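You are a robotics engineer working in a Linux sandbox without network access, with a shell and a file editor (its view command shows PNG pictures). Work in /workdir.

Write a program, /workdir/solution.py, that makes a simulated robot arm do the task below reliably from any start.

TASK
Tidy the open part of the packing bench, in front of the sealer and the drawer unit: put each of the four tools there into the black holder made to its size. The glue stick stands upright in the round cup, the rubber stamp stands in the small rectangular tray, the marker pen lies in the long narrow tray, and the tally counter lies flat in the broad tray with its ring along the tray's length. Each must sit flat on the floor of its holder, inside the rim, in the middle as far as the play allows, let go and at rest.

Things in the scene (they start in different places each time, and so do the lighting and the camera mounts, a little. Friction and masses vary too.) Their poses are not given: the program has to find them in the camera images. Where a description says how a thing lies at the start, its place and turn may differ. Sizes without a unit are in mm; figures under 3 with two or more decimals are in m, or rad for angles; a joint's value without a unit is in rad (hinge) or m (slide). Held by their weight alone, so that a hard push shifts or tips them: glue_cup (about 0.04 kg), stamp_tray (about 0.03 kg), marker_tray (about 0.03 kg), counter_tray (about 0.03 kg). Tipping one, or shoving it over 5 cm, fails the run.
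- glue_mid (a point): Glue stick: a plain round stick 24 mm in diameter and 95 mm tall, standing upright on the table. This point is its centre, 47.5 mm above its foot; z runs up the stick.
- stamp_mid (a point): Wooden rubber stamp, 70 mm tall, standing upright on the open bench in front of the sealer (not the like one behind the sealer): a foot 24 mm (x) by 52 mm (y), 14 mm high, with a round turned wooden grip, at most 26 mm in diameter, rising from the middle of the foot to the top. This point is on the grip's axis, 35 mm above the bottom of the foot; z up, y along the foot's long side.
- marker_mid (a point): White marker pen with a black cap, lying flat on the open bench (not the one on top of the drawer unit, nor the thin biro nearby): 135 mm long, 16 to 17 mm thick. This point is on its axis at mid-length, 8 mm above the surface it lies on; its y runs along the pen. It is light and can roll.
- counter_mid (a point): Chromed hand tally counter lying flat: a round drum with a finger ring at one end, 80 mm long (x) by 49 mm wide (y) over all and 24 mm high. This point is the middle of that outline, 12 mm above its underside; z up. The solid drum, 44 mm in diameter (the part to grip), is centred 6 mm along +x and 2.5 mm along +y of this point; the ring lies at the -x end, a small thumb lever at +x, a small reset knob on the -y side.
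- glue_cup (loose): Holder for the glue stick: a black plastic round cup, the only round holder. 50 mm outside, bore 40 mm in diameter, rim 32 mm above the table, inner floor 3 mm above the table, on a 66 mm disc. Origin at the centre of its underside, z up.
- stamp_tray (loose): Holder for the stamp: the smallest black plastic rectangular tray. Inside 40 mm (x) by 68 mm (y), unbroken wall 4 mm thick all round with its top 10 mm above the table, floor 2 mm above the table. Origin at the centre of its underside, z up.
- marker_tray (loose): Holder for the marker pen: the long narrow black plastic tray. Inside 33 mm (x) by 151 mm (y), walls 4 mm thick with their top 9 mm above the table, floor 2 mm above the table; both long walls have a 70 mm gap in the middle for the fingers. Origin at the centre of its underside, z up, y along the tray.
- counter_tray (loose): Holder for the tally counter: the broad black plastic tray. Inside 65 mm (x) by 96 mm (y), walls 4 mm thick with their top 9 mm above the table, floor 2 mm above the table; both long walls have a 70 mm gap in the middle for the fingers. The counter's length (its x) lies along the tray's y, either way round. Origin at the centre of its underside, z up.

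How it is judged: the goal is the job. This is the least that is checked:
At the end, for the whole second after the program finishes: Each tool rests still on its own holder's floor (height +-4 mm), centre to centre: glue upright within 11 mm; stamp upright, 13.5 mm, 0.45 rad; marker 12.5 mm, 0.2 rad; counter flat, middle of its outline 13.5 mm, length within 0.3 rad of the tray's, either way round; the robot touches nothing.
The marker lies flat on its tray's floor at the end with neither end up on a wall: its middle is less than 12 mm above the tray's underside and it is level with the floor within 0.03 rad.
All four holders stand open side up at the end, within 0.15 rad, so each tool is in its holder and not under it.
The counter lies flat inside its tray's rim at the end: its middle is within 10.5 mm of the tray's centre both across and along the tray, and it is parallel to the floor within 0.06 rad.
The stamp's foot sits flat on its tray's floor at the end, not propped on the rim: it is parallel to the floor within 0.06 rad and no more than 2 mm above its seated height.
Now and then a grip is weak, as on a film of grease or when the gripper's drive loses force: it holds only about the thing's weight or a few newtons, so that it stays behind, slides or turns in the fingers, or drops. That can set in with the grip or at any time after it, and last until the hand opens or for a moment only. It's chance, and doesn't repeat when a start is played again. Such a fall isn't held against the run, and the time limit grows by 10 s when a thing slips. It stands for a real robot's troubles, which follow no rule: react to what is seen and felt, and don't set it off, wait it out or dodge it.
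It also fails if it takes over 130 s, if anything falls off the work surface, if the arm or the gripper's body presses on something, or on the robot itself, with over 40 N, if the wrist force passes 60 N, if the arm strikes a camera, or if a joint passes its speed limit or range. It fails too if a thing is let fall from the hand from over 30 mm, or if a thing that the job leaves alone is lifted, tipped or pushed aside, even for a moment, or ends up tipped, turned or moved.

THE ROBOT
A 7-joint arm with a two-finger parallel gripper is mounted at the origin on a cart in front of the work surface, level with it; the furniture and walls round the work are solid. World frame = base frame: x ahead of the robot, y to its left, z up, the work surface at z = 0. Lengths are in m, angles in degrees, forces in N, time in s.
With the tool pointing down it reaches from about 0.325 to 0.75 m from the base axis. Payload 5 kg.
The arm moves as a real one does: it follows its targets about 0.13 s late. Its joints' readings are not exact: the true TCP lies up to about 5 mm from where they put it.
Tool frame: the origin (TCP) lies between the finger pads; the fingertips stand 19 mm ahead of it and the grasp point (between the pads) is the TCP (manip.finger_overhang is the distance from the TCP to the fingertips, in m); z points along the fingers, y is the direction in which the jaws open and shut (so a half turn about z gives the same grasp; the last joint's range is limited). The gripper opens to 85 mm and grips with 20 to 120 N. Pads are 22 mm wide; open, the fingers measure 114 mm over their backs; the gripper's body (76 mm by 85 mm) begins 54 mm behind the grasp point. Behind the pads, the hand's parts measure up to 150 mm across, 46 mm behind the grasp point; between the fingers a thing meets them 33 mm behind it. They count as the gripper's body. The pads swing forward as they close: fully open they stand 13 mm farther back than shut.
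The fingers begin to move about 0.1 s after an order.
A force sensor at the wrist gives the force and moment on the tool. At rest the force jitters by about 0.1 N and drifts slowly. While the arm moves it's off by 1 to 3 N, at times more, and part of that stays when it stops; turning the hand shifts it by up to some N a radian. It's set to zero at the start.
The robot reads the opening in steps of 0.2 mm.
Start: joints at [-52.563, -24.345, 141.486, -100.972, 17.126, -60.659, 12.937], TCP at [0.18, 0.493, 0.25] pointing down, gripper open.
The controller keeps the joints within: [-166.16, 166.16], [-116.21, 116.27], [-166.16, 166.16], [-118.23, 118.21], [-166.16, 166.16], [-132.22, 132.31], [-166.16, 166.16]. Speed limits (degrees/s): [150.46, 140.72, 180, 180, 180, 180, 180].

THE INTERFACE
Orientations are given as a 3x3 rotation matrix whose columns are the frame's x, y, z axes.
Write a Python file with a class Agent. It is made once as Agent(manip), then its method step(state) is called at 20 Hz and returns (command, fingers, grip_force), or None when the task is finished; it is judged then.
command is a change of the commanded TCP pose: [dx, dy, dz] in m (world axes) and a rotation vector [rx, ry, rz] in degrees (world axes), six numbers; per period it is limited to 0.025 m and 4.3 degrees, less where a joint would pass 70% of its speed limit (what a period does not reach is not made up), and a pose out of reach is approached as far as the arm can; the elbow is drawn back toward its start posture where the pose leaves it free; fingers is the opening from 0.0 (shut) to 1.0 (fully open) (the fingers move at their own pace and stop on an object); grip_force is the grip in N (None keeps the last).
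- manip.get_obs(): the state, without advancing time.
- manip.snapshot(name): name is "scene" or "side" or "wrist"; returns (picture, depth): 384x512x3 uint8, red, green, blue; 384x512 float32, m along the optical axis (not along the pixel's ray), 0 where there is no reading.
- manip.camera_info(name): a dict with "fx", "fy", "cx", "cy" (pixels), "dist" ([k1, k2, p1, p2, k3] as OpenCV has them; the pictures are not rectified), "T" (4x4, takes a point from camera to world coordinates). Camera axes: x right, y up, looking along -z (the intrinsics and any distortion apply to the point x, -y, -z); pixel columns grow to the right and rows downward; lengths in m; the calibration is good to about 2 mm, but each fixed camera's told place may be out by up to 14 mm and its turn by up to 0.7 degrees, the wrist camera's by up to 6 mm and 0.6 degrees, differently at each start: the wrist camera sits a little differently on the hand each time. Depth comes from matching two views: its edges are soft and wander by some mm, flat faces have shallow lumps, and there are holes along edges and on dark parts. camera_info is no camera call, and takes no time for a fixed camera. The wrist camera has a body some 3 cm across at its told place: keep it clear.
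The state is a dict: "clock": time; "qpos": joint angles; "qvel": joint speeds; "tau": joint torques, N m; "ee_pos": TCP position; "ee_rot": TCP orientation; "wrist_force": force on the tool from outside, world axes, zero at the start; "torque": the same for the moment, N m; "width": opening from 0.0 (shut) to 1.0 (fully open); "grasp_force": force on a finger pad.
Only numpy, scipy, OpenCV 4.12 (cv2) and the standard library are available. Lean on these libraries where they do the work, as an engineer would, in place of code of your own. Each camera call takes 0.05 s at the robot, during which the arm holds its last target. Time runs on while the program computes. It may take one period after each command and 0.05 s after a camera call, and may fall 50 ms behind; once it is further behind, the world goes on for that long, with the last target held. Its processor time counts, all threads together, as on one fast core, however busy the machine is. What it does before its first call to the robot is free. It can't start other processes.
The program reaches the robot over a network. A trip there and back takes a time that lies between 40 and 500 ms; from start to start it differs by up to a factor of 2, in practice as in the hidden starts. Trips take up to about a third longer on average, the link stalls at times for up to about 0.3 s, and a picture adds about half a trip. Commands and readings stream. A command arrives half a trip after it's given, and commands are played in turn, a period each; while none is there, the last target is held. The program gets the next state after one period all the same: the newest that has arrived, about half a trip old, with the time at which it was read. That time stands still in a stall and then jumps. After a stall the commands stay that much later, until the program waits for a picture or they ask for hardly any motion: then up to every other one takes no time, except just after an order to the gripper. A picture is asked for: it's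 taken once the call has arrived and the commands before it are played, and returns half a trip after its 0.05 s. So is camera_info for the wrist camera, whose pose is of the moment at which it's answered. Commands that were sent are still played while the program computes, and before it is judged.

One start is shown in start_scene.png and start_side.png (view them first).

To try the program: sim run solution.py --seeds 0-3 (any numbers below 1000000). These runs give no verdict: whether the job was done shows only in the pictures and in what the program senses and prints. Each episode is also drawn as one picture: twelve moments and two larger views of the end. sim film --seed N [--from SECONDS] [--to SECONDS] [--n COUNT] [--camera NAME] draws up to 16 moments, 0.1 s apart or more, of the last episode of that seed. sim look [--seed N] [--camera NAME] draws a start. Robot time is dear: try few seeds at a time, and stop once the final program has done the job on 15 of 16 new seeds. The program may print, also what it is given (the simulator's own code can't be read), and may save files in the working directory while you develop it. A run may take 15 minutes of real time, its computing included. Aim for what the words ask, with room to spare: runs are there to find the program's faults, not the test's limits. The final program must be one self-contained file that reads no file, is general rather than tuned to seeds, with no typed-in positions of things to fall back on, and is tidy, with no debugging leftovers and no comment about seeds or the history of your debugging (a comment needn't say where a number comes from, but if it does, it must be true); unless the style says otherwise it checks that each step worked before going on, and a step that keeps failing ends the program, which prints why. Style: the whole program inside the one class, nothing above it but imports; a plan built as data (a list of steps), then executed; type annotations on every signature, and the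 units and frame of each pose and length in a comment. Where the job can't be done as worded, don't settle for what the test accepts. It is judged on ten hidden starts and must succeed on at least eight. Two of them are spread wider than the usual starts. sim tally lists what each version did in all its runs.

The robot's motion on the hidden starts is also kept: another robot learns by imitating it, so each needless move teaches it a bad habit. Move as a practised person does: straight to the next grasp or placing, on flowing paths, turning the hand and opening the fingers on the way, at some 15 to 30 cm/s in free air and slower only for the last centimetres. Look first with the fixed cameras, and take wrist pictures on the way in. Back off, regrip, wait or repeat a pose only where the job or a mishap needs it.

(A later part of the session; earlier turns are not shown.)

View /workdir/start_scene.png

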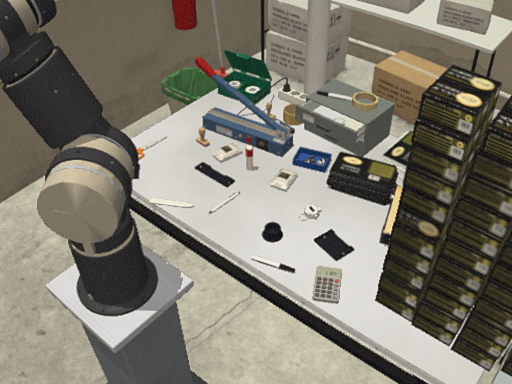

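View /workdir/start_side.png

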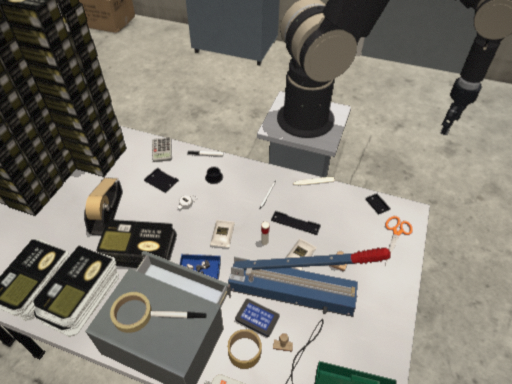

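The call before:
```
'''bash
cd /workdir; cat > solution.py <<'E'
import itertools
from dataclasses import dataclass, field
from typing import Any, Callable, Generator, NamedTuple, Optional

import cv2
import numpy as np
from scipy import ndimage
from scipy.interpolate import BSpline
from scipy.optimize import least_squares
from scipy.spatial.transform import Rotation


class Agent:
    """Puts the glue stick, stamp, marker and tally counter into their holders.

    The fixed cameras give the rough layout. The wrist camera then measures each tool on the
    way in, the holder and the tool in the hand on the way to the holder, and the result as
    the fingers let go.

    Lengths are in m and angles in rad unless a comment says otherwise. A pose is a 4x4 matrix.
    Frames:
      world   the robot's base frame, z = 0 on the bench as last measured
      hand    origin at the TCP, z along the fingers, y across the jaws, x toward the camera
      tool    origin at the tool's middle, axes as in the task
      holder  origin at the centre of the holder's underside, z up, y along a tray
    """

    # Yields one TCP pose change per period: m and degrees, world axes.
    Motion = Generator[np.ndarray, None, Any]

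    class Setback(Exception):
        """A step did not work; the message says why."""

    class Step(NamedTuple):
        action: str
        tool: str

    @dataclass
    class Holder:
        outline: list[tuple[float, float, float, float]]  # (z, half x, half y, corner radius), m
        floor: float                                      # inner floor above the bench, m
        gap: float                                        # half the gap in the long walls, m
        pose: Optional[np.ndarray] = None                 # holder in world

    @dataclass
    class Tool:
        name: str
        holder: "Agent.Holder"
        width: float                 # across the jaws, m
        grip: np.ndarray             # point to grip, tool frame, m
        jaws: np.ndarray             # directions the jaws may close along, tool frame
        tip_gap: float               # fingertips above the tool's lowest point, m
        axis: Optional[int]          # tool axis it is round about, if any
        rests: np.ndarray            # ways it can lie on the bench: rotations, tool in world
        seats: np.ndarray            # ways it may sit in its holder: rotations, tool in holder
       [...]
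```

        Solves the inverse kinematics in the start posture's branch for several elbow swings
        (joint 3) and charges for swinging the elbow and for joints near their limits.
        """
        q3 = np.radians([150, 141, 132, 123, 114])[None]
        wrist = self._wrist(hands) - self.SHOULDER_HEIGHT * self.UP
        side = self.ELBOW_OFFSET + self.WRIST_OFFSET
        fixed = (self.SHOULDER_OFFSET ** 2 + self.UPPER_ARM ** 2 + self.FOREARM ** 2 + side ** 2
                 + 2 * self.SHOULDER_OFFSET * side * np.cos(q3))
        a, b = 2 * self.UPPER_ARM * self.FOREARM, 2 * self.SHOULDER_OFFSET * self.FOREARM * np.sin(q3)
        stretch = ((wrist ** 2).sum(1)[:, None] - fixed) / np.hypot(a, b)
        bend = np.arctan2(b, a) + np.arccos(np.clip(stretch, -1, 1))  # minus joint 4
        x = self.FOREARM * np.sin(bend) * np.cos(q3) - side * np.sin(q3)
        y = self.FOREARM * np.sin(bend) * np.sin(q3) + side * np.cos(q3) + self.SHOULDER_OFFSET
        z = self.UPPER_ARM + self.FOREARM * np.cos(bend)
        height = wrist[:, 2:] / np.hypot(x, z)
        q2 = -np.arctan2(x, z) - np.arccos(np.clip(height, -1, 1))
        q1 = (np.arctan2(wrist[:, 1:2], wrist[:, :1]) - np.pi
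              + np.arctan2(y, -(x * np.cos(q2) + z * np.sin(q2))))
        last = np.repeat(hands[:, None, :3, :3], q3.size, axis=1)  # turned into the forearm's frame
        for angle, (i, j) in ((q1, (0, 1)), (q2, (2, 0)), (q3, (0, 1)), (bend, (2, 0))):
            cos, sin = np.cos(angle)[..., None], np.sin(angle)[..., None]
            last[:, :, i], last[:, :, j] = (cos * last[:, :, i] + sin * last[:, :, j],
                                            cos * last[:, :, j] - sin * last[:, :, i])
        q5 = np.arctan2(last[..., 1, 2], last[..., 0, 2])
        q6 = -np.arccos(np.clip(last[..., 2, 2], -1, 1))
        q7 = np.arctan2(-last[..., 2, 1], last[..., 2, 0])
        cost = 0.7 * np.abs(q3 - np.radians(141)) + 100 * np.maximum(np.abs(height) - 1, 0)
        for joint, low, high in ((q1, -161, 0), (q2, -95, 0), (bend, 35, 114.5), (q5, -140, 140),
                                 (q6, -120, -20), (q7, -140, 140)):  # degrees
            joint = np.degrees(joint)
            cost = cost + np.maximum(joint - high, 0) + np.maximum(low - joint, 0)
        self._q = np.degrees(np.stack([q1, q2, q3 + 0 * q1, -bend, q5, q6, q7], -1))
        return cost.min(1), q7

    def _wrist(self, hands: np.ndarray) -> np.ndarray:
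        """The wrist's centre (world, m) for hand poses (world)."""
        return hands[:, :3, 3] - self.WRIST_TO_TCP * hands[:, :3, 2]

    # ------------------------------------------------------------------ obstacles

    def _fingertips(self, opening: float) -> np.ndarray:
        """Corners of the fingertips at an opening (m): hand frame, m."""
        reach = self.manip.finger_overhang - 0.013 * (opening / self.STROKE) ** 2.3
        return np.array([(x, side * (opening / 2 + y), reach)
                         for x in (-0.011, 0.011) for y in (0.0, 0.008) for side in (-1, 1)])

    def _hull(self, opening: float, load: Optional[Tool] = None) -> np.ndarray:
        """Points over the hand, its camera, the wrist and any load: hand frame, m."""
        half = (load.width if load else opening) / 2
        sections = [  # centre x, centre y, z, half size x, half size y
            (0, 0, -0.010, 0.011, half + 0.015), (0, 0, -0.030, 0.015, half + 0.022),
            (0, 0, -0.046, 0.020, half + 0.033), (0, 0, -0.054, 0.038, 0.043),
            (0, 0, -0.070, 0.020, 0.072), (0.082, -0.012, -0.105, 0.018, 0.018),
            (0, 0, -0.180, 0.045, 0.045), (0, 0, -0.300, 0.070, 0.070)]
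        parts = [[(x + i * dx, y + j * dy, z) for i in (-1, 0, 1) for j in (-1, 0, 1) if j or z < -0.05]
                 for x, y, z, dx, dy in sections]
        parts.append(self._fingertips(2 * half))
        if load:
            parts.append(self._apply(self.held, load.skin[:60]))
        return np.concatenate(parts)

    def _overlap(self, hands: np.ndarray, hull: np.ndarray, margin: float) -> np.ndarray:
        """How deep (m) the hull dips below the top of things within `margin` (m) sideways."""
        size = 2 * round(margin / self.CELL) + 1
        tops = cv2.dilate(self.relief, cv2.getStructuringElement(cv2.MORPH_ELLIPSE, (size, size)))
        tops[tops == 0] = -1
        points = hull @ hands[:, :3, :3].transpose(0, 2, 1) + hands[:, None, :3, 3]
        return (tops[self._cells(points)] - points[..., 2]).max(1)

    def _cells(self, points: np.ndarray) -> tuple[np.ndarray, np.ndarray]:
        """Map rows and columns of points (world, m)."""
        return tuple(np.clip(((points[..., i] - self.MAP_ORIGIN[i]) / self.CELL + 0.5).astype(int),
                             0, self.MAP_SHAPE[i] - 1) for i in (0, 1))

    def _paint(self, heights: np.ndarray, points: np.ndarray) -> None:
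        """Raises a top-down map to the points (world, m)."""
        np.maximum.at(heights, self._cells(points), points[:, 2].astype(np.float32))

    def _erase(self, tool: Tool, margin: float) -> None:
        """Takes the tool, and `margin` (m) round it, off the obstacle map."""
        points = self._apply(tool.pose, tool.skin)
        outside = np.ones(self.MAP_SHAPE, np.uint8)
        outside[self._cells(points)] = 0
        near = cv2.distanceTransform(outside, cv2.DIST_L2, 3) * self.CELL <= margin
        self.relief[near & (self.relief < points[:, 2].max() + 0.015)] = 0

    def _map(self, view: View, tool: Tool, pose: np.ndarray) -> None:
        """Renews the obstacle map where a wrist picture sees, leaving out the tool at `pose` (world)."""
        points = view.points[::2, ::2][(view.sharp & ~view.fingers)[::2, ::2]]
        points = points[self._distance(tool, pose, points) > 0.009]
        seen = np.full(self.MAP_SHAPE, -1, np.float32)
        self._paint(seen, points)
        renewed = (seen > -1) & ((self.relief < 0.12) | (seen > self.relief))
        self.relief[renewed] = np.where(seen > 0.004, seen, 0)[renewed]

    # ------------------------------------------------------------------ pictures

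    def _view(self, name: str, picture: tuple[np.ndarray, np.ndarray], lens: dict[str, Any],
              camera: np.ndarray) -> View:
        """A picture with its depth turned into points; `camera` is the camera in world."""
        rgb, depth = picture
        if name not in self.rays:
            pixels = np.indices(depth.shape, np.float32)[::-1].reshape(2, -1).T[:, None]
            matrix = np.array([[lens["fx"], 0, lens["cx"]], [0, lens["fy"], lens["cy"]], [0, 0, 1]])
            flat = cv2.undistortPoints(pixels, matrix, np.asarray(lens["dist"])).reshape(*depth.shape, 2)
            self.rays[name] = np.dstack([flat[..., 0], -flat[..., 1], -np.ones_like(depth)])
        depth = cv2.medianBlur(depth, 3)
        valid = depth > 0
        jump = cv2.morphologyEx(depth, cv2.MORPH_GRADIENT, np.ones((3, 3), np.uint8))
        points = cv2.transform(self.rays[name] * depth[..., None], camera[:3])
        return self.View(lens, camera, rgb, points, valid, valid & (jump < 8 * depth / lens["fx"]))

    def _level(self, view: View, pivot: np.ndarray, bands: tuple[float, ...]) -> float:
        """Turns the view about `pivot` (world, m) and shifts it until the bench is at z = 0.

        `bands` (m) narrow down which points count as bench. Returns the shift taken out, m.
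        """
        points = view.points[::4, ::4][view.sharp[::4, ::4]].astype(float)
        points = points[np.abs(points[:, 2]) < 2 * bands[0]] - pivot * [1, 1, 0]
        if len(points) < 200:
            raise self.Setback("the camera does not see the bench")
        design = np.column_stack([points[:, :2], np.ones(len(points))])
        plane = np.array([0, 0, np.median(points[:, 2])])
        for band in bands:
            near = np.abs(points[:, 2] - design @ plane) < band
            plane = np.linalg.lstsq(design[near], points[near, 2], rcond=None)[0]
        turn = Rotation.from_rotvec([-plane[1], plane[0], 0]).as_matrix()
        fix = self._pose(turn, pivot - turn @ pivot - plane[2] * self.UP)
        view.camera, view.points = fix @ view.camera, cv2.transform(view.points, fix[:3])
        return plane[2]

    def _calibrate_wrist_camera(self) -> None:
        """Corrects the camera's told place on the hand by where it sees the open pads."""
        self.lens = self.manip.camera_info("wrist")
        self.mount = np.linalg.inv(self._measured_hand()) @ self.lens["T"]
        view = self._view("wrist", self.manip.snapshot("wrist"), self.lens, self.mount)
        points = view.points[view.valid & (view.points[..., 2] < 0.02)] * 1000  # hand frame, mm
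        face, side, heel = 42.7, 11.0, -31.75  # an open pad's inner face (y), side (x), back end (z)
        error = np.zeros(3)
        for band in (7, 3, 1.5):
            x, y, z = (points - error).T
            on_face = (np.abs(np.abs(y) - face) < band) & (np.abs(x) < 6) & (np.abs(z + 16) < 8)
            on_pad = np.abs(np.abs(y) - face - 3.3) < 2
            samples = (x[on_pad & (np.abs(x - side) < band) & (np.abs(z + 16) < 8)] - side,
                       y[on_face & (y > 0)] - face, y[on_face & (y < 0)] + face,
                       z[on_pad & (np.abs(x - 5.5) < 3.5) & (np.abs(z - heel) < band)] - heel)
            if min(map(len, samples)) < 10:
                raise self.Setback("the wrist camera does not see the finger pads")
            dx, left, right, dz = map(np.median, samples)
            error += [dx, (left + right) / 2, dz]
        self.mount[:3, 3] -= error / 1000

    def _look(self, settle: int = 2) -> Motion:
        """Takes a wrist picture after `settle` periods and returns it, levelled on the bench."""
        for _ in range(settle):
            yield np.zeros(6)
        picture = self.manip.snapshot("wrist")
        self.state = self.manip.get_obs()
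        return self._wrist_view(picture)

    def _wrist_view(self, picture: tuple[np.ndarray, np.ndarray]) -> View:
        """Interprets a wrist picture taken in the present state."""
        hand = self._measured_hand()
        if np.linalg.norm(hand[:3, 3] - self.target[:3, 3]) > 0.006:  # the arm fell short
            self.target = hand.copy()
        view = self._view("wrist", picture, self.lens, hand @ self.mount)
        shift = self._level(view, hand[:3, 3], (0.008, 0.004, 0.002, 0.0012))
        self.bench_z += shift
        self.target[2, 3] -= shift
        view.hand = self._measured_hand()
        x, y, z = cv2.split(cv2.transform(view.points, np.linalg.inv(view.hand)[:3]))
        beside = (np.abs(y) > self._width() / 2 - 0.001) & (np.abs(y) < self._width() / 2 + 0.018)
        pads = beside & (np.abs(x) < 0.015) & (z < self._fingertips(self._width())[0, 2] + 0.002)
        links = (np.abs(x) < 0.03) & (np.abs(y) < 0.085) & (z < -0.016 - 0.012 * (np.abs(y) < 0.014))
        view.fingers = self._grown(view.valid & (pads | links), 3)
        brightness = cv2.max(cv2.max(*cv2.split(view.rgb)[:2]), view.rgb[..., 2])
        bench = ~self._grown(~view.sharp | (np.abs(view.points[..., 2]) > 0.0012), 2)
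        view.dark = brightness < 0.62 * np.percentile(brightness[bench], 3)
        return view

    def _pixels(self, view: View, points: np.ndarray) -> np.ndarray:
        """Row and column at which the view shows points (world, m)."""
        local = (points - view.camera[:3, 3]) @ view.camera[:3, :3]
        x, y = -local[..., 0] / local[..., 2], local[..., 1] / local[..., 2]
        r2, (k1, k2, _, _, k3) = x * x + y * y, view.lens["dist"]
        scale = 1 + r2 * (k1 + r2 * (k2 + r2 * k3))
        return np.stack([view.lens["fy"] * y * scale + view.lens["cy"],
                         view.lens["fx"] * x * scale + view.lens["cx"]])

    # ------------------------------------------------------------------ the rough layout

    def _survey(self) -> None:
        """Finds every tool and holder, roughly, and maps the obstacles with the fixed cameras."""
        sightings = {name: [] for name in self.stencils}
        for camera in ("scene", "side"):
            lens = self.manip.camera_info(camera)
            view = self._view(camera, self.manip.snapshot(camera), lens, np.array(lens["T"]))
            self._level(view, view.camera[:3, 3], (0.025, 0.012, 0.007, 0.005))
            layers = self._layers(view)
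            for name in sightings:
                sightings[name].append(self._match(name, view, layers))
            points = view.points[view.sharp]
            on_bench = (points[:, 0] > 0.28) & (points[:, 2] > 0.018)
            arm = np.linalg.norm(points[:, :2] - self.target[:2, 3], axis=1) < 0.2
            arm |= (np.hypot(points[:, 0], points[:, 1]) < 0.55) & (points[:, 2] > 0.15)
            self._paint(self.relief, points[on_bench & ~arm])
        self.sightings = sightings
        for name, tool in self.tools.items():
            tool.holder.pose = self._merge(sightings[name + " holder"])
            tool.pose = self._merge(sightings[name])
            tool.pose[2, 3] = -tool.skin[:, 2].min()

    def _merge(self, sightings: list[tuple[float, np.ndarray]]) -> np.ndarray:
        """The better of two (score, pose in world) sightings; their mean place if they agree."""
        (score, pose), (other_score, other) = sightings
        if other_score > score:
            (score, pose), (other_score, other) = (other_score, other), (score, pose)
        if other_score > 0.7 * score and np.linalg.norm(pose[:2, 3] - other[:2, 3]) < 0.045:
            pose[:2, 3] = (pose[:2, 3] + other[:2, 3]) / 2
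        return pose

    def _layers(self, view: View) -> dict[str, np.ndarray]:
        """What the view shows along its line of sight to each map cell, as 0..1 evidence."""
        cells = np.dstack([*np.indices(self.MAP_SHAPE), np.zeros(self.MAP_SHAPE)]) * self.CELL
        rows, columns = self._pixels(view, cells + np.append(self.MAP_ORIGIN, 0)).astype(np.float32)
        nearest = ndimage.distance_transform_edt(~view.valid, return_distances=False, return_indices=True)
        points = cv2.remap(view.points[tuple(nearest)], columns, rows, cv2.INTER_NEAREST,
                           borderValue=(9, 9, 9))
        colour = cv2.remap(view.rgb, columns, rows, cv2.INTER_LINEAR).astype(np.float32) + 1
        height = points[..., 2]
        red, green, blue = cv2.split(colour / np.median(colour[np.abs(height) < 0.005], axis=0))
        low = np.abs(height) < 0.04
        black = np.maximum(red, green) < 0.42
        near = np.hypot(points[..., 0], points[..., 1]) < self.OUTER_REACH
        ground = cv2.medianBlur(np.clip(height * 2000 + 128, 0, 255).astype(np.uint8), 21)
        raised = np.clip((height - np.clip((ground - 128.0) / 2000, -0.005, 0.005)) / 0.02, -0.2, 1)
        layers = {
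            "dark": low & black, "light": low & ~black, "blocked": ~low | ~near,
            "raised": np.where(low, raised, height > 0),
            "red": near & (red > 1.9 * green) & (green < 1.4 * blue) & (np.abs(height - 0.07) < 0.04),
            "wood": (near & (red > 1.15 * green) & (red < 1.7 * green) & (green > 1.12 * blue)
                     & (red > 0.25) & (np.abs(height - 0.043) < 0.037)),
            "tall": height > 0.11}
        return {name: layer.astype(np.float32) for name, layer in layers.items()}

    def _match(self, name: str, view: View, layers: dict[str, np.ndarray]) -> tuple[float, np.ndarray]:
        """Best score and pose (world, z = 0) of a thing's stencils over the layers."""
        height, stencils = self.stencils[name]
        best = (-np.inf, (0, 0), 0.0)
        for yaw, kernels in stencils:
            score = sum(cv2.filter2D(layers[layer], -1, kernel) for layer, kernel in kernels.items())
            _, peak, _, cell = cv2.minMaxLoc(score)
            best = max(best, (peak, cell[::-1], yaw))
        eye = view.camera[:3, 3]
        on_bench = self.MAP_ORIGIN + self.CELL * np.array(best[1])
        place = on_bench + (eye[:2] - on_bench) * height / eye[2]
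        return best[0], self._pose(Rotation.from_euler("z", best[2]).as_matrix(), np.append(place, 0))

    def _stencils(self) -> dict[str, tuple[float, list[tuple[float, dict[str, np.ndarray]]]]]:
        """Per thing: the height (m) at which it shows, and per yaw one kernel for each layer."""
        # A patch is (layer, weight, outer, inner); a shape is (centre y, half x, half y, radius), mm.
        def tray(x: float, y: float) -> list[tuple]:
            inside, edge, around = (0, x, y, 0), (0, x + 5, y + 5, 0), (0, x + 17, y + 17, 0)
            return [("dark", 1, inside, None), ("light", -1, inside, None),
                    ("dark", -1.5, around, edge), ("blocked", -0.3, around, edge),
                    ("raised", -0.4, inside, None)]

        def disc(radius: float) -> tuple[float, float, float, float]:
            return 0, radius, radius, radius

        cap, barrel, pen = (45, 6, 20, 0), (-22, 6, 42, 0), (0, 14, 74, 0)
        designs = {  # height it shows at (m), yaws tried (degrees), patches
            "glue": (0.075, [0], [("red", 1, disc(12), None), ("tall", -2, disc(32), None)]),
            "stamp": (0.038, [0], [("wood", 3, disc(36), None), ("wood", -4, disc(76), disc(56)),
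                                   ("tall", -1, disc(44), None)]),
            "counter": (0.02, [0], [("raised", 1, disc(19), None), ("raised", -1.8, disc(52), disc(36)),
                                    ("dark", -0.8, disc(30), None), ("blocked", -2, disc(30), None)]),
            "marker": (0.009, range(0, 360, 10), [
                ("dark", 1, cap, None), ("dark", -1, barrel, None), ("dark", -3, (0, 26, 86, 0), pen),
                ("raised", 1.2, barrel, None), ("raised", -1.6, (0, 30, 74, 0), pen)]),
            "glue holder": (0.013, [0], [
                ("dark", 1, disc(32), None), ("light", -1, disc(32), None), ("raised", 0.8, disc(32), None),
                ("dark", -2, disc(62), disc(48)), ("blocked", -1, disc(62), disc(48))]),
            "stamp holder": (0.005, range(0, 180, 10), tray(24, 38)),
            "marker holder": (0.004, range(0, 180, 10), tray(20, 79)),
            "counter holder": (0.004, range(0, 180, 10), tray(36, 52))}
        grid = np.moveaxis(np.mgrid[-25:26, -25:26], 0, -1) * self.CELL * 1000
        stencils = {}
        for name, (height, yaws, patches) in designs.items():
            stencils[name] = (height, [])
            for yaw in np.radians(list(yaws)):
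                local = grid @ Rotation.from_euler("z", yaw).as_matrix()[:2, :2]
                kernels = {}
                for layer, weight, outer, inner in patches:
                    area = self._rounded_box(local - [0, outer[0]], *outer[1:]) <= 0
                    if inner:
                        area &= self._rounded_box(local - [0, inner[0]], *inner[1:]) > 0
                    kernels[layer] = kernels.get(layer, 0) + np.float32(weight * area / area.sum())
                stencils[name][1].append((yaw, kernels))
        return stencils

    # ------------------------------------------------------------------ measuring with the wrist camera

    def _tool_pixels(self, tool: Tool, view: View, above: float) -> np.ndarray:
        """Pixels higher than `above` (world, m) that show neither the hand nor a holder."""
        height = view.points[..., 2]
        plastic = view.dark & (height < 0.012) if tool.name == "marker" else view.dark
        return view.valid & (height > above) & ~view.fingers & ~self._grown(plastic, 1)

    def _find_tool(self, tool: Tool, view: View) -> bool:
        """Looks for the tool lying in any of its ways; updates its pose if found."""
        mask = self._tool_pixels(tool, view, 0.0016)
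        solid = cv2.morphologyEx(np.uint8(mask & (view.points[..., 2] > 0.006)), cv2.MORPH_CLOSE,
                                 np.ones((7, 7), np.uint8))
        count, labels, stats, _ = cv2.connectedComponentsWithStats(solid)
        blobs = [view.points[(labels == i) & view.sharp] for i in range(1, count) if stats[i, 4] > 200]
        centres = np.array([np.median(blob, axis=0) for blob in blobs if len(blob) > 80]).reshape(-1, 3)
        yaws = Rotation.from_euler("z", np.arange(0, 360, 10), degrees=True).as_matrix()
        for centre in centres[np.argsort(np.linalg.norm(centres[:, :2] - tool.pose[:2, 3], axis=1))][:6]:
            reach = np.linalg.norm(tool.skin[:, :2] if tool.name == "counter" else tool.skin, axis=1).max()
            offsets = view.points[..., :2] - centre[:2].astype(np.float32)
            near = mask & (cv2.magnitude(offsets[..., 0], offsets[..., 1]) < reach + 0.02)
            pieces = cv2.connectedComponents(np.uint8(self._grown(near, 3)))[1]
            own = labels[near & (labels > 0)]
            row, column = np.unravel_index(
                np.where(near, np.abs(view.points - centre.astype(np.float32)).sum(2), 9).argmin(), near.shape)
            blob = near & (pieces == pieces[row, column])
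            for rest in tool.rests:
                skin = tool.skin @ rest.T
                upper = skin[skin[:, 2] > 0].mean(0) * [1, 1, 0]
                turns = yaws @ rest
                places = np.append(centre[:2], -skin[:, 2].min()) - yaws @ upper
                nudges = 0.006 * np.array(list(itertools.product((-1, 0, 1), (-1, 0, 1), (0,))))
                guesses = self._pose(np.repeat(turns, 9, 0), (places[:, None] + nudges).reshape(-1, 3))
                pose, score = self._fit_tool(tool, view, blob, guesses, free=[0, 1, 5])
                if 0.3 < score < 0.75:
                    pose, score = self._fit_tool(tool, view, blob, pose[None], free=range(6))
                if score > 0.7:
                    tool.pose = self._canonical(tool, pose, view, blob)
                    return True
        return False

    def _find_in_hand(self, tool: Tool, view: View) -> bool:
        """Measures how the tool sits in the fingers, allowing for its having slid or turned."""
        local = cv2.transform(view.points, np.linalg.inv(view.hand)[:3])
        blob = (self._tool_pixels(tool, view, 0.03) & (np.abs(local[..., 1]) < 0.045)
                & (cv2.magnitude(local[..., 0], local[..., 2]) < 0.115))
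        blob &= view.points[..., 2] > cv2.dilate(self.relief, np.ones((7, 7)))[self._cells(view.points)] + 0.01
        pose, score = self._fit_tool(tool, view, blob, (view.hand @ self.held)[None], free=range(6))
        if score < 0.85:
            pivots = Rotation.from_euler("y", np.arange(-90, 91, 10), degrees=True).as_matrix()
            slides = itertools.product(np.arange(-0.016, 0.017, 0.008), (0,), np.arange(0, 0.04, 0.006))
            slips = np.array([self._pose(pivots, np.array(slide)) for slide in slides]).reshape(-1, 4, 4)
            other, other_score = self._fit_tool(tool, view, blob, view.hand @ slips @ self.held, range(6))
            if other_score > score + 0.03:
                pose, score = other, other_score
        if score > 0.5:
            self.held = np.linalg.inv(view.hand) @ pose
        return score > 0.5 or self._width() > 0.4 * tool.width

    def _seat_fault(self, tool: Tool, view: View) -> Optional[str]:
        """Measures the tool just let go. Says what is wrong with how it sits, if anything."""
        blob = self._tool_pixels(tool, view, tool.holder.floor + 0.002)
        blob[blob] = self._distance(tool, tool.pose, view.points[blob]) < 0.016
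        pose, score = self._fit_tool(tool, view, blob, tool.pose[None], free=range(6))
        if score < 0.6:
            return "it is not where it was let go"
        tool.pose = pose
        seats = self._seats(tool)
        if tool.axis is None:
            turns = Rotation.from_matrix(pose[:3, :3] @ seats[:, :3, :3].transpose(0, 2, 1)).as_rotvec()
        else:
            turns = np.cross(seats[:, :3, tool.axis], pose[:3, tool.axis])
        nearest = np.linalg.norm(turns, axis=1).argmin()
        tilt, twist = np.linalg.norm(turns[nearest, :2]), abs(turns[nearest, 2])
        offset = pose[:3, 3] - seats[nearest, :3, 3] + self.RELEASE_GAP * self.UP
        self.last_seat = (score, offset, tilt, twist)
        if offset[2] > 0.0028 or tilt > (0.04 if tool.name == "marker" else 0.08):
            return f"it sits {offset[2] * 1000:.0f} mm high and tilted by {tilt:.2f} rad"
        if np.linalg.norm(offset[:2]) > 0.007 or twist > 0.16:
            return f"it sits {np.linalg.norm(offset[:2]) * 1000:.0f} mm off centre, turned {twist:.2f} rad"
        return None

    def _fit_tool(self, tool: Tool, view: View, blob: np.ndarray, guesses: np.ndarray,
                  free: Any) -> tuple[np.ndarray, float]:
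        """Fits the tool's shape to a blob of pixels, from the best of the guesses (tool in world).

        `free` lists what may change: 0..2 place, 3..5 turn, world axes. Returns the pose and a
        score from 0 to 1. The points must lie on the tool, and the tool must not stick out over
        pixels that show something behind it.
        """
        points = view.points[blob & view.sharp].astype(float)
        if len(points) < 80:
            return guesses[0], 0.0
        points = points[np.linspace(0, len(points) - 1, 400).astype(int)]
        behind = ~(blob | view.fingers | ~view.valid | view.dark & (tool.name == "counter")
                   & (view.points[..., 2] > 0.015))
        metres_per_pixel = np.linalg.norm(points.mean(0) - view.camera[:3, 3]) / view.lens["fx"]
        overhang = cv2.distanceTransform(np.uint8(behind), cv2.DIST_L2, 3).astype(float) * metres_per_pixel

        def misfit(poses: np.ndarray, stride: int) -> tuple[np.ndarray, np.ndarray]:  # both m
            pixels = self._pixels(view, self._apply(poses, tool.skin[:200:stride]))
            return (self._distance(tool, poses, points[::stride]),
                    ndimage.map_coordinates(overhang, pixels, order=1))

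        def moved(change: np.ndarray) -> np.ndarray:  # change: mm and degrees
            full = np.zeros(6)
            full[list(free)] = change
            turn = cv2.Rodrigues(np.radians(full[3:]))[0]
            return self._pose(turn @ start[:3, :3], start[:3, 3] + full[:3] / 1000)

        def residuals(change: np.ndarray) -> np.ndarray:
            off, out = misfit(moved(change), 1)
            return np.concatenate([np.arctan(off / 0.002), np.arctan(out / 0.003), 0.08 * change])

        start = guesses[np.minimum(np.abs(np.hstack(misfit(guesses, 4))), 0.008).sum(1).argmin()]
        pose = moved(least_squares(residuals, np.zeros(len(free)), method="lm", x_scale=1.0,
                                   ftol=1e-3, max_nfev=60).x)
        off, out = misfit(pose, 1)
        self.last_fit = (tool.name, np.mean(np.abs(off) < 0.003), np.mean(out < 0.003), pose)
        return pose, np.mean(np.abs(off) < 0.003) * np.mean(out < 0.003) ** 2

    def _canonical(self, tool: Tool, pose: np.ndarray, view: View, blob: np.ndarray) -> np.ndarray:
        """Settles what shape leaves open in a pose (tool in world): the glue's red cap marks its
        top, and a round tool that lies down gets a level x axis."""
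        pose = pose.copy()
        if tool.name == "glue":
            cap = view.points[blob & view.sharp & (view.rgb[..., 0] > 1.8 * view.rgb[..., 1])]
            if len(cap) and (cap.mean(0) - pose[:3, 3]) @ pose[:3, 2] < 0:
                pose[:3, 1:3] *= -1
        if tool.axis is not None and abs(pose[2, tool.axis]) < 0.9:
            along = pose[:3, tool.axis].copy()
            level = np.cross(along, self.UP) / np.linalg.norm(along[:2])
            pose[:3, 0] = level
            pose[:3, 3 - tool.axis] = np.cross(level, along) * (1 if tool.axis == 1 else -1)
        return pose

    def _spot_holder(self, tool: Tool, view: View) -> bool:
        """Looks for the tool's holder anywhere in a wrist picture."""
        tool.holder.pose = self._match(tool.name + " holder", view, self._layers(view))[1]
        return self._find_holder(tool, view)

    def _find_holder(self, tool: Tool, view: View) -> bool:
        """Fits the holder's outline to the dark patch near its last pose; updates it if it fits."""
        holder, eye = tool.holder, view.camera[:3, 3]
        height = view.points[..., 2]
        hidden = self._grown(view.fingers | view.valid & (height > holder.outline[-1][0] + 0.012), 5)
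        hidden[[0, -1]] = hidden[:, [0, -1]] = True
        patches, _ = cv2.findContours(np.uint8(view.dark & ~hidden), cv2.RETR_EXTERNAL, cv2.CHAIN_APPROX_NONE)
        rays = self.rays["wrist"]
        hidden = self._grown(hidden, 2)

        def distance(sights: np.ndarray, place: np.ndarray) -> np.ndarray:
            """How far (m) lines of sight pass outside the holder at `place` (world x, y, yaw)."""
            turn = np.array([[np.cos(place[2]), -np.sin(place[2])], [np.sin(place[2]), np.cos(place[2])]])
            gaps = []
            for z, *shape in holder.outline:
                local = (eye[:2] + sights[:, :2] * (z - eye[2]) / sights[:, 2:] - place[:2]) @ turn
                in_gap = (np.abs(local[:, 1]) < holder.gap) & (z > holder.floor)
                gaps.append(self._rounded_box(local, *shape) + in_gap)
            return np.min(gaps, axis=0)

        def residuals(place: np.ndarray, scale: float) -> np.ndarray:
            return np.concatenate([np.arctan(distance(edge, place) / scale),
                                   0.1 * (place - start) / [0.01, 0.01, 0.1]])

        start = np.append(holder.pose[:2, 3], np.arctan2(holder.pose[1, 0], holder.pose[0, 0]))
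        edges = []
        for patch in patches:
            columns, rows = patch[:, 0].T
            sights = rays[rows, columns][~hidden[rows, columns]] @ view.camera[:3, :3].T
            if len(sights) > 40 and np.median(distance(sights, start)) < 0.02:
                edges.append(sights)
        if not edges:
            return False
        edge = np.concatenate(edges)[::2]
        nudges = itertools.product(*[np.arange(-0.024, 0.025, 0.008)] * 2, (0,))
        trials = start + np.array(list(nudges))
        place = trials[np.argmin([np.abs(residuals(trial, 0.006)).sum() for trial in trials])]
        for scale in (0.006, 0.0015):
            place = least_squares(residuals, place, args=(scale,), method="lm", ftol=1e-3,
                                  x_scale=[0.001, 0.001, 0.02]).x
        fitting = np.abs(distance(edge, place)) < 0.002
        self.last_holder = (fitting.mean(), fitting.sum(), place, start)
        if fitting.mean() < 0.7 or fitting.sum() < 50:
            return False
        holder.pose = self._pose(Rotation.from_euler("z", place[2]).as_matrix(), np.append(place[:2], 0))
        return True

    # ------------------------------------------------------------------ the things

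    def _catalogue(self) -> dict[str, Tool]:
        """The four tools with their shapes, grips and holders."""
        def turns(axes: str, *angles: Any) -> np.ndarray:  # degrees, about fixed axes
            return Rotation.from_euler(axes, list(itertools.product(*angles)), degrees=True).as_matrix()

        def tray(x: float, y: float, wall: float, gap: float) -> Agent.Holder:  # outer half sizes, m
            return self.Holder([(z, x, y, 0.0) for z in (0.0, 0.002, wall)], 0.002, gap)

        cup = self.Holder([(z, r, r, r) for z, r in ((0.0, 0.033), (0.003, 0.033), (0.032, 0.025))], 0.003, 0.0)
        all_round = turns("z", range(0, 360, 15))[:, :, 0]
        tools = [
            self.Tool("glue", cup, 0.024, np.array([0, 0, 0.027]), all_round, 0.003, 2,
                      turns("x", (0, 90)), turns("z", range(0, 360, 15))),
            self.Tool("stamp", tray(0.024, 0.038, 0.010, 0.0), 0.025, np.array([0, 0, 0.018]), all_round,
                      0.003, None, np.concatenate([turns("y", (0, 90)), turns("x", (104,))]),
                      turns("z", (0, 180))),
            self.Tool("marker", tray(0.0205, 0.0795, 0.009, 0.035), 0.0165, np.zeros(3),
                      turns("yz", (-14, -7, 0, 7, 14), (0, 180))[:, :, 0], 0.003, 1,
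                      turns("z", (0,)), turns("yz", range(-28, 29, 7), (0, 180))),
            self.Tool("counter", tray(0.0365, 0.052, 0.009, 0.035), 0.044, np.array([0.006, 0.0025, 0.002]),
                      turns("z", (46, 134, 226, 314))[:, :, 0], 0.007, None,
                      turns("x", (0, 180)), turns("xz", (0, 180), (90, 270)))]
        for tool in tools:
            solid = self._solid(tool.name)
            tool.distance = np.where(solid, 0.5 - ndimage.distance_transform_edt(solid),
                                     ndimage.distance_transform_edt(~solid) - 0.5) / 1000
            surface = np.argwhere(solid & ~ndimage.binary_erosion(solid))
            surface = np.random.default_rng(0).permutation(surface)[:1500].astype(float)
            slopes = np.stack([axis[tuple(surface.T.astype(int))] for axis in np.gradient(tool.distance)], 1)
            surface += 0.5 * slopes / np.maximum(np.abs(slopes).max(1, keepdims=True), 1e-9)
            tool.skin = (surface - (np.array(solid.shape) - 1) / 2) / 1000
        return {tool.name: tool for tool in tools}

    @staticmethod
    def _solid(name: str) -> np.ndarray:
        """A tool's body in 1 mm voxels centred on the tool frame; the figures are in mm."""
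        size = {"glue": (64, 64, 135), "stamp": (64, 92, 110), "marker": (56, 175, 56),
                "counter": (120, 89, 64)}[name]
        x, y, z = np.meshgrid(*[np.arange(n) - (n - 1) / 2 for n in size], indexing="ij")
        if name == "glue":
            return (np.hypot(x, y) < np.where(z > 15, 12, 11)) & (np.abs(z) < 47.5)
        if name == "stamp":
            grip = np.interp(z + 35, (14, 26, 40, 52, 60, 66, 70), (6.5, 6.5, 9.5, 12.3, 12, 10.3, 4))
            return (np.abs(z) < 35) & ((np.hypot(x, y) < grip) | (np.abs(x) < 12) & (np.abs(y) < 26) & (z < -21))
        if name == "marker":
            return (np.hypot(x, z) < 8.2) & (np.abs(y) < 67.5)
        x, y = x - 6, y - 2.5
        drum = (np.hypot(x, y) < 21.7) & (np.abs(z) < 12)
        ring = np.hypot(np.hypot(x + 30.5, y) - 14, z + 10.5) < 1.7
        lever = (x > 0) & (x < 34) & (np.abs(y) < 6) & (np.abs(z + 2) < 3)
        knob = (y < 0) & (y > -27) & (np.hypot(x, z) < 5)
        return drum | ring | lever | knob

    def _distance(self, tool: Tool, poses: np.ndarray, points: np.ndarray) -> np.ndarray:
        """Signed distance (m) of points (world, m) from the tool at one or more poses (world)."""
        local = (points - poses[..., None, :3, 3]) @ poses[..., :3, :3]
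        voxels = local * 1000 + (np.array(tool.distance.shape) - 1) / 2
        return ndimage.map_coordinates(tool.distance, np.moveaxis(voxels, -1, 0), order=1, mode="nearest")

    # ------------------------------------------------------------------ geometry

    def _measured_hand(self) -> np.ndarray:
        """Hand in world by the latest joint readings."""
        return self._pose(self.state["ee_rot"], self.state["ee_pos"] - self.bench_z * self.UP)

    def _width(self) -> float:
        """The measured opening, m."""
        return self.state["width"] * self.STROKE

    @staticmethod
    def _attitude(hands: np.ndarray) -> np.ndarray:
        """Lean about world x and y, and yaw, of hand poses (world).

        The yaw is within half a turn of the hand's bearing from the base, as the last joint needs.
        """
        z, x = hands[..., :3, 2], hands[..., :3, 0]
        sine = np.maximum(np.hypot(z[..., 0], z[..., 1]), 1e-9)
        lean = np.stack([z[..., 1], -z[..., 0]], -1) * (np.arctan2(sine, -z[..., 2]) / sine)[..., None]
        level = x[..., :2] + z[..., :2] * (x[..., 2] / np.maximum(1 - z[..., 2], 1e-9))[..., None]
        bearing = np.arctan2(hands[..., 1, 3], hands[..., 0, 3])
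        yaw = bearing + (np.arctan2(level[..., 1], level[..., 0]) - bearing + np.pi) % (2 * np.pi) - np.pi
        return np.concatenate([lean, yaw[..., None]], -1)

    @staticmethod
    def _hand_rotation(attitude: np.ndarray) -> np.ndarray:
        """The inverse of _attitude: rotation matrices, hand in world."""
        lean = Rotation.from_rotvec(attitude * [1, 1, 0])
        return (lean * Rotation.from_rotvec(attitude * [0, 0, 1])).as_matrix() * [1, -1, -1]

    @staticmethod
    def _pose(rotation: np.ndarray, position: np.ndarray) -> np.ndarray:
        """Poses from rotation matrices and positions (m)."""
        pose = np.zeros(rotation.shape[:-2] + (4, 4))
        pose[..., :3, :3], pose[..., :3, 3], pose[..., 3, 3] = rotation, position, 1
        return pose

    def _shifted(self, pose: np.ndarray, offset: np.ndarray) -> np.ndarray:
        """A pose (world) moved by an offset (world, m)."""
        return self._pose(pose[:3, :3], pose[:3, 3] + offset)

    @staticmethod
    def _apply(poses: np.ndarray, points: np.ndarray) -> np.ndarray:
        """Points (m) taken from the frame of one or more poses into the frame above."""
        moved = points @ np.swapaxes(poses[..., :3, :3], -1, -2)
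        return moved + (poses[:3, 3] if poses.ndim == 2 else poses[:, None, :3, 3])

    @staticmethod
    def _arc_length(points: np.ndarray) -> np.ndarray:
        """Distance (m) along a polyline at each of its points."""
        return np.append(0, np.cumsum(np.linalg.norm(np.diff(points, axis=0), axis=1)))

    @staticmethod
    def _rounded_box(points: np.ndarray, half_x: float, half_y: float, radius: float) -> np.ndarray:
        """Signed distance of 2D points from a centred rectangle with round corners, in their unit."""
        x, y = np.abs(points[..., 0]) - half_x + radius, np.abs(points[..., 1]) - half_y + radius
        return np.hypot(np.maximum(x, 0), np.maximum(y, 0)) + np.minimum(np.maximum(x, y), 0) - radius

    @staticmethod
    def _grown(mask: np.ndarray, pixels: int) -> np.ndarray:
        """A mask grown by some pixels all round."""
        return cv2.dilate(np.uint8(mask), np.ones((2 * pixels + 1,) * 2, np.uint8)) > 0
E
cat > t_survey.py <<'E'
import sys,time
from lib import *
from solution import Agent
np.set_printoptions(precision=3,suppress=True,linewidth=170)
class M:
    finger_overhang=.019
    def snapshot(s,n): return s.d[n][0]
    def camera_info(s,n): return s.d[n][1]
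m=M();t=time.time();a=Agent(m);print('init',time.time()-t)
ims=[]
for f in sorted(glob.glob(sys.argv[1] if len(sys.argv)>1 else 'data/cap*.pkl')):
    m.d=pickle.load(open(f,'rb'));a.state=m.d['st'];a.target=a._measured_hand();a.relief[:]=0;a.rays={}
    t=time.process_time();a._survey();a._calibrate_wrist_camera();t=time.process_time()-t
    print(f,'%.2fs'%t,' '.join('%s %.2f/%.2f(%d)'%(n[:2]+n[-2:],s[0][0],s[1][0],1000*np.linalg.norm(s[0][1][:2,3]-s[1][1][:2,3])) for n,s in a.sightings.items()))
    kw=dict(res=.002,X=(.25,.8),Y=(-.6,.55))
    o=(ortho(m.d['scene'][0][0],m.d['scene'][1],**kw)//2+ortho(m.d['side'][0][0],m.d['side'][1],**kw)//2)[:,:,::-1].copy()
    px=lambda p:(int((.55-p[1])/.002),int((.8-p[0])/.002))
    for (n,t),c in zip(a.tools.items(),[(0,0,255),(0,140,255),(0,200,0),(255,0,0)]):
        for p in a._apply(t.pose,t.skin[:150]): cv2.circle(o,px(p),0,c)
        _,hx,hy,_=t.holder.outline[0]
        cv2.polylines(o,[np.array([px(p) for p in a._apply(t.holder.pose,np.array([[hx,hy,0],[-hx,hy,0],[-hx,-hy,0],[hx,-hy,0]]))])],True,c)
    cv2.putText(o,f[5:],(5,15),0,.5,(0,0,255));ims.append(o)
while len(ims)%3: ims.append(ims[0]*0)
cv2.imwrite('pics/o.png',np.vstack([np.hstack(ims[i:i+3]) for i in range(0,len(ims),3)]))
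E
python3 t_survey.py
```

View /workdir/pics/o.png

```text
init 0.4732539653778076
data/cap00.pkl 2.09s glue 0.48/0.86(382) stmp 0.45/1.06(28) coer 0.72/0.51(368) maer 1.62/1.41(3) gler 1.28/1.21(15) ster 0.81/0.83(10) maer 0.67/0.66(11) coer 0.67/0.85(12)
data/cap01.pkl 2.09s glue 0.86/0.79(15) stmp 0.85/1.29(31) coer 1.00/0.84(8) maer 1.37/1.31(4) gler 1.34/1.29(6) ster 0.88/0.88(7) maer 0.88/0.81(8) coer 0.67/0.94(10)
data/cap02.pkl 2.06s glue 0.93/0.83(21) stmp 1.27/1.22(14) coer 0.85/0.69(8) maer 1.43/1.54(472) gler 1.18/1.31(12) ster 0.68/0.85(512) maer 0.77/0.80(9) coer 0.87/0.10(461)
data/cap03.pkl 2.07s glue 0.90/0.76(13) stmp 1.05/1.10(9) coer 0.89/1.00(3) maer 1.44/1.21(3) gler 1.26/1.25(5) ster 0.92/0.58(204) maer 0.73/0.71(1) coer 0.88/0.89(2)
data/cap04.pkl 2.14s glue 0.52/0.00(419) stmp 0.53/0.95(28) coer 0.82/0.89(12) maer 1.52/1.23(461) gler 1.25/1.22(13) ster 0.81/0.70(11) maer 0.74/0.71(12) coer 0.92/0.08(25)
data/cap05.pkl 2.13s glue 0.76/0.76(509) stmp 0.94/1.14(8) coer 0.97/0.86(8) maer 1.28/1.07(188) gler 1.23/1.26(6) ster 0.85/0.62(231) maer 0.79/0.79(6) coer 0.85/0.86(6)
data/cap06.pkl 2.10s glue 0.90/0.86(15) stmp 1.07/1.28(17) coer 0.99/0.96(7) maer 1.35/1.33(3) gler 1.27/1.27(10) ster 0.85/0.85(5) maer 0.76/0.79(6) coer 0.65/0.81(7)
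data/cap07.pkl 2.10s glue 0.28/0.76(485) stmp 0.52/0.84(30) coer 0.90/1.02(1) maer 1.57/1.42(420) gler 1.31/1.29(7) ster 0.76/0.73(6) maer 0.73/0.44(10) coer 0.68/0.84(9)
data/cap08.pkl 2.10s glue 0.76/0.00(1047) stmp 0.72/0.78(10) coer 0.82/0.95(1) maer 1.43/1.25(586) gler 1.31/1.22(2) ster 0.80/0.49(305) maer 0.71/0.69(2) coer 0.78/-0.08(744)
data/cap09.pkl 2.07s glue 0.86/0.00(366) stmp 0.59/0.87(179) coer 0.84/0.88(3) maer 1.48/1.25(415) gler 1.26/0.94(3) ster 0.72/0.47(9) maer 0.75/0.12(8) coer 0.64/0.66(6)
data/cap10.pkl 2.06s glue 0.79/0.00(184) stmp 1.25/0.77(45) coer 0.99/0.99(7) maer 1.71/1.34(619) gler 1.21/0.74(512) ster 0.83/0.69(8) maer 0.73/0.64(9) coer 0.86/0.76(8)
data/cap11.pkl 2.14s glue 0.97/0.59(43) stmp 1.06/1.33(16) coer 0.69/0.98(17) maer 1.35/1.10(148) gler 1.42/1.30(17) ster 0.83/0.54(28) maer 0.79/0.20(25) coer 0.91/0.86(15)
```

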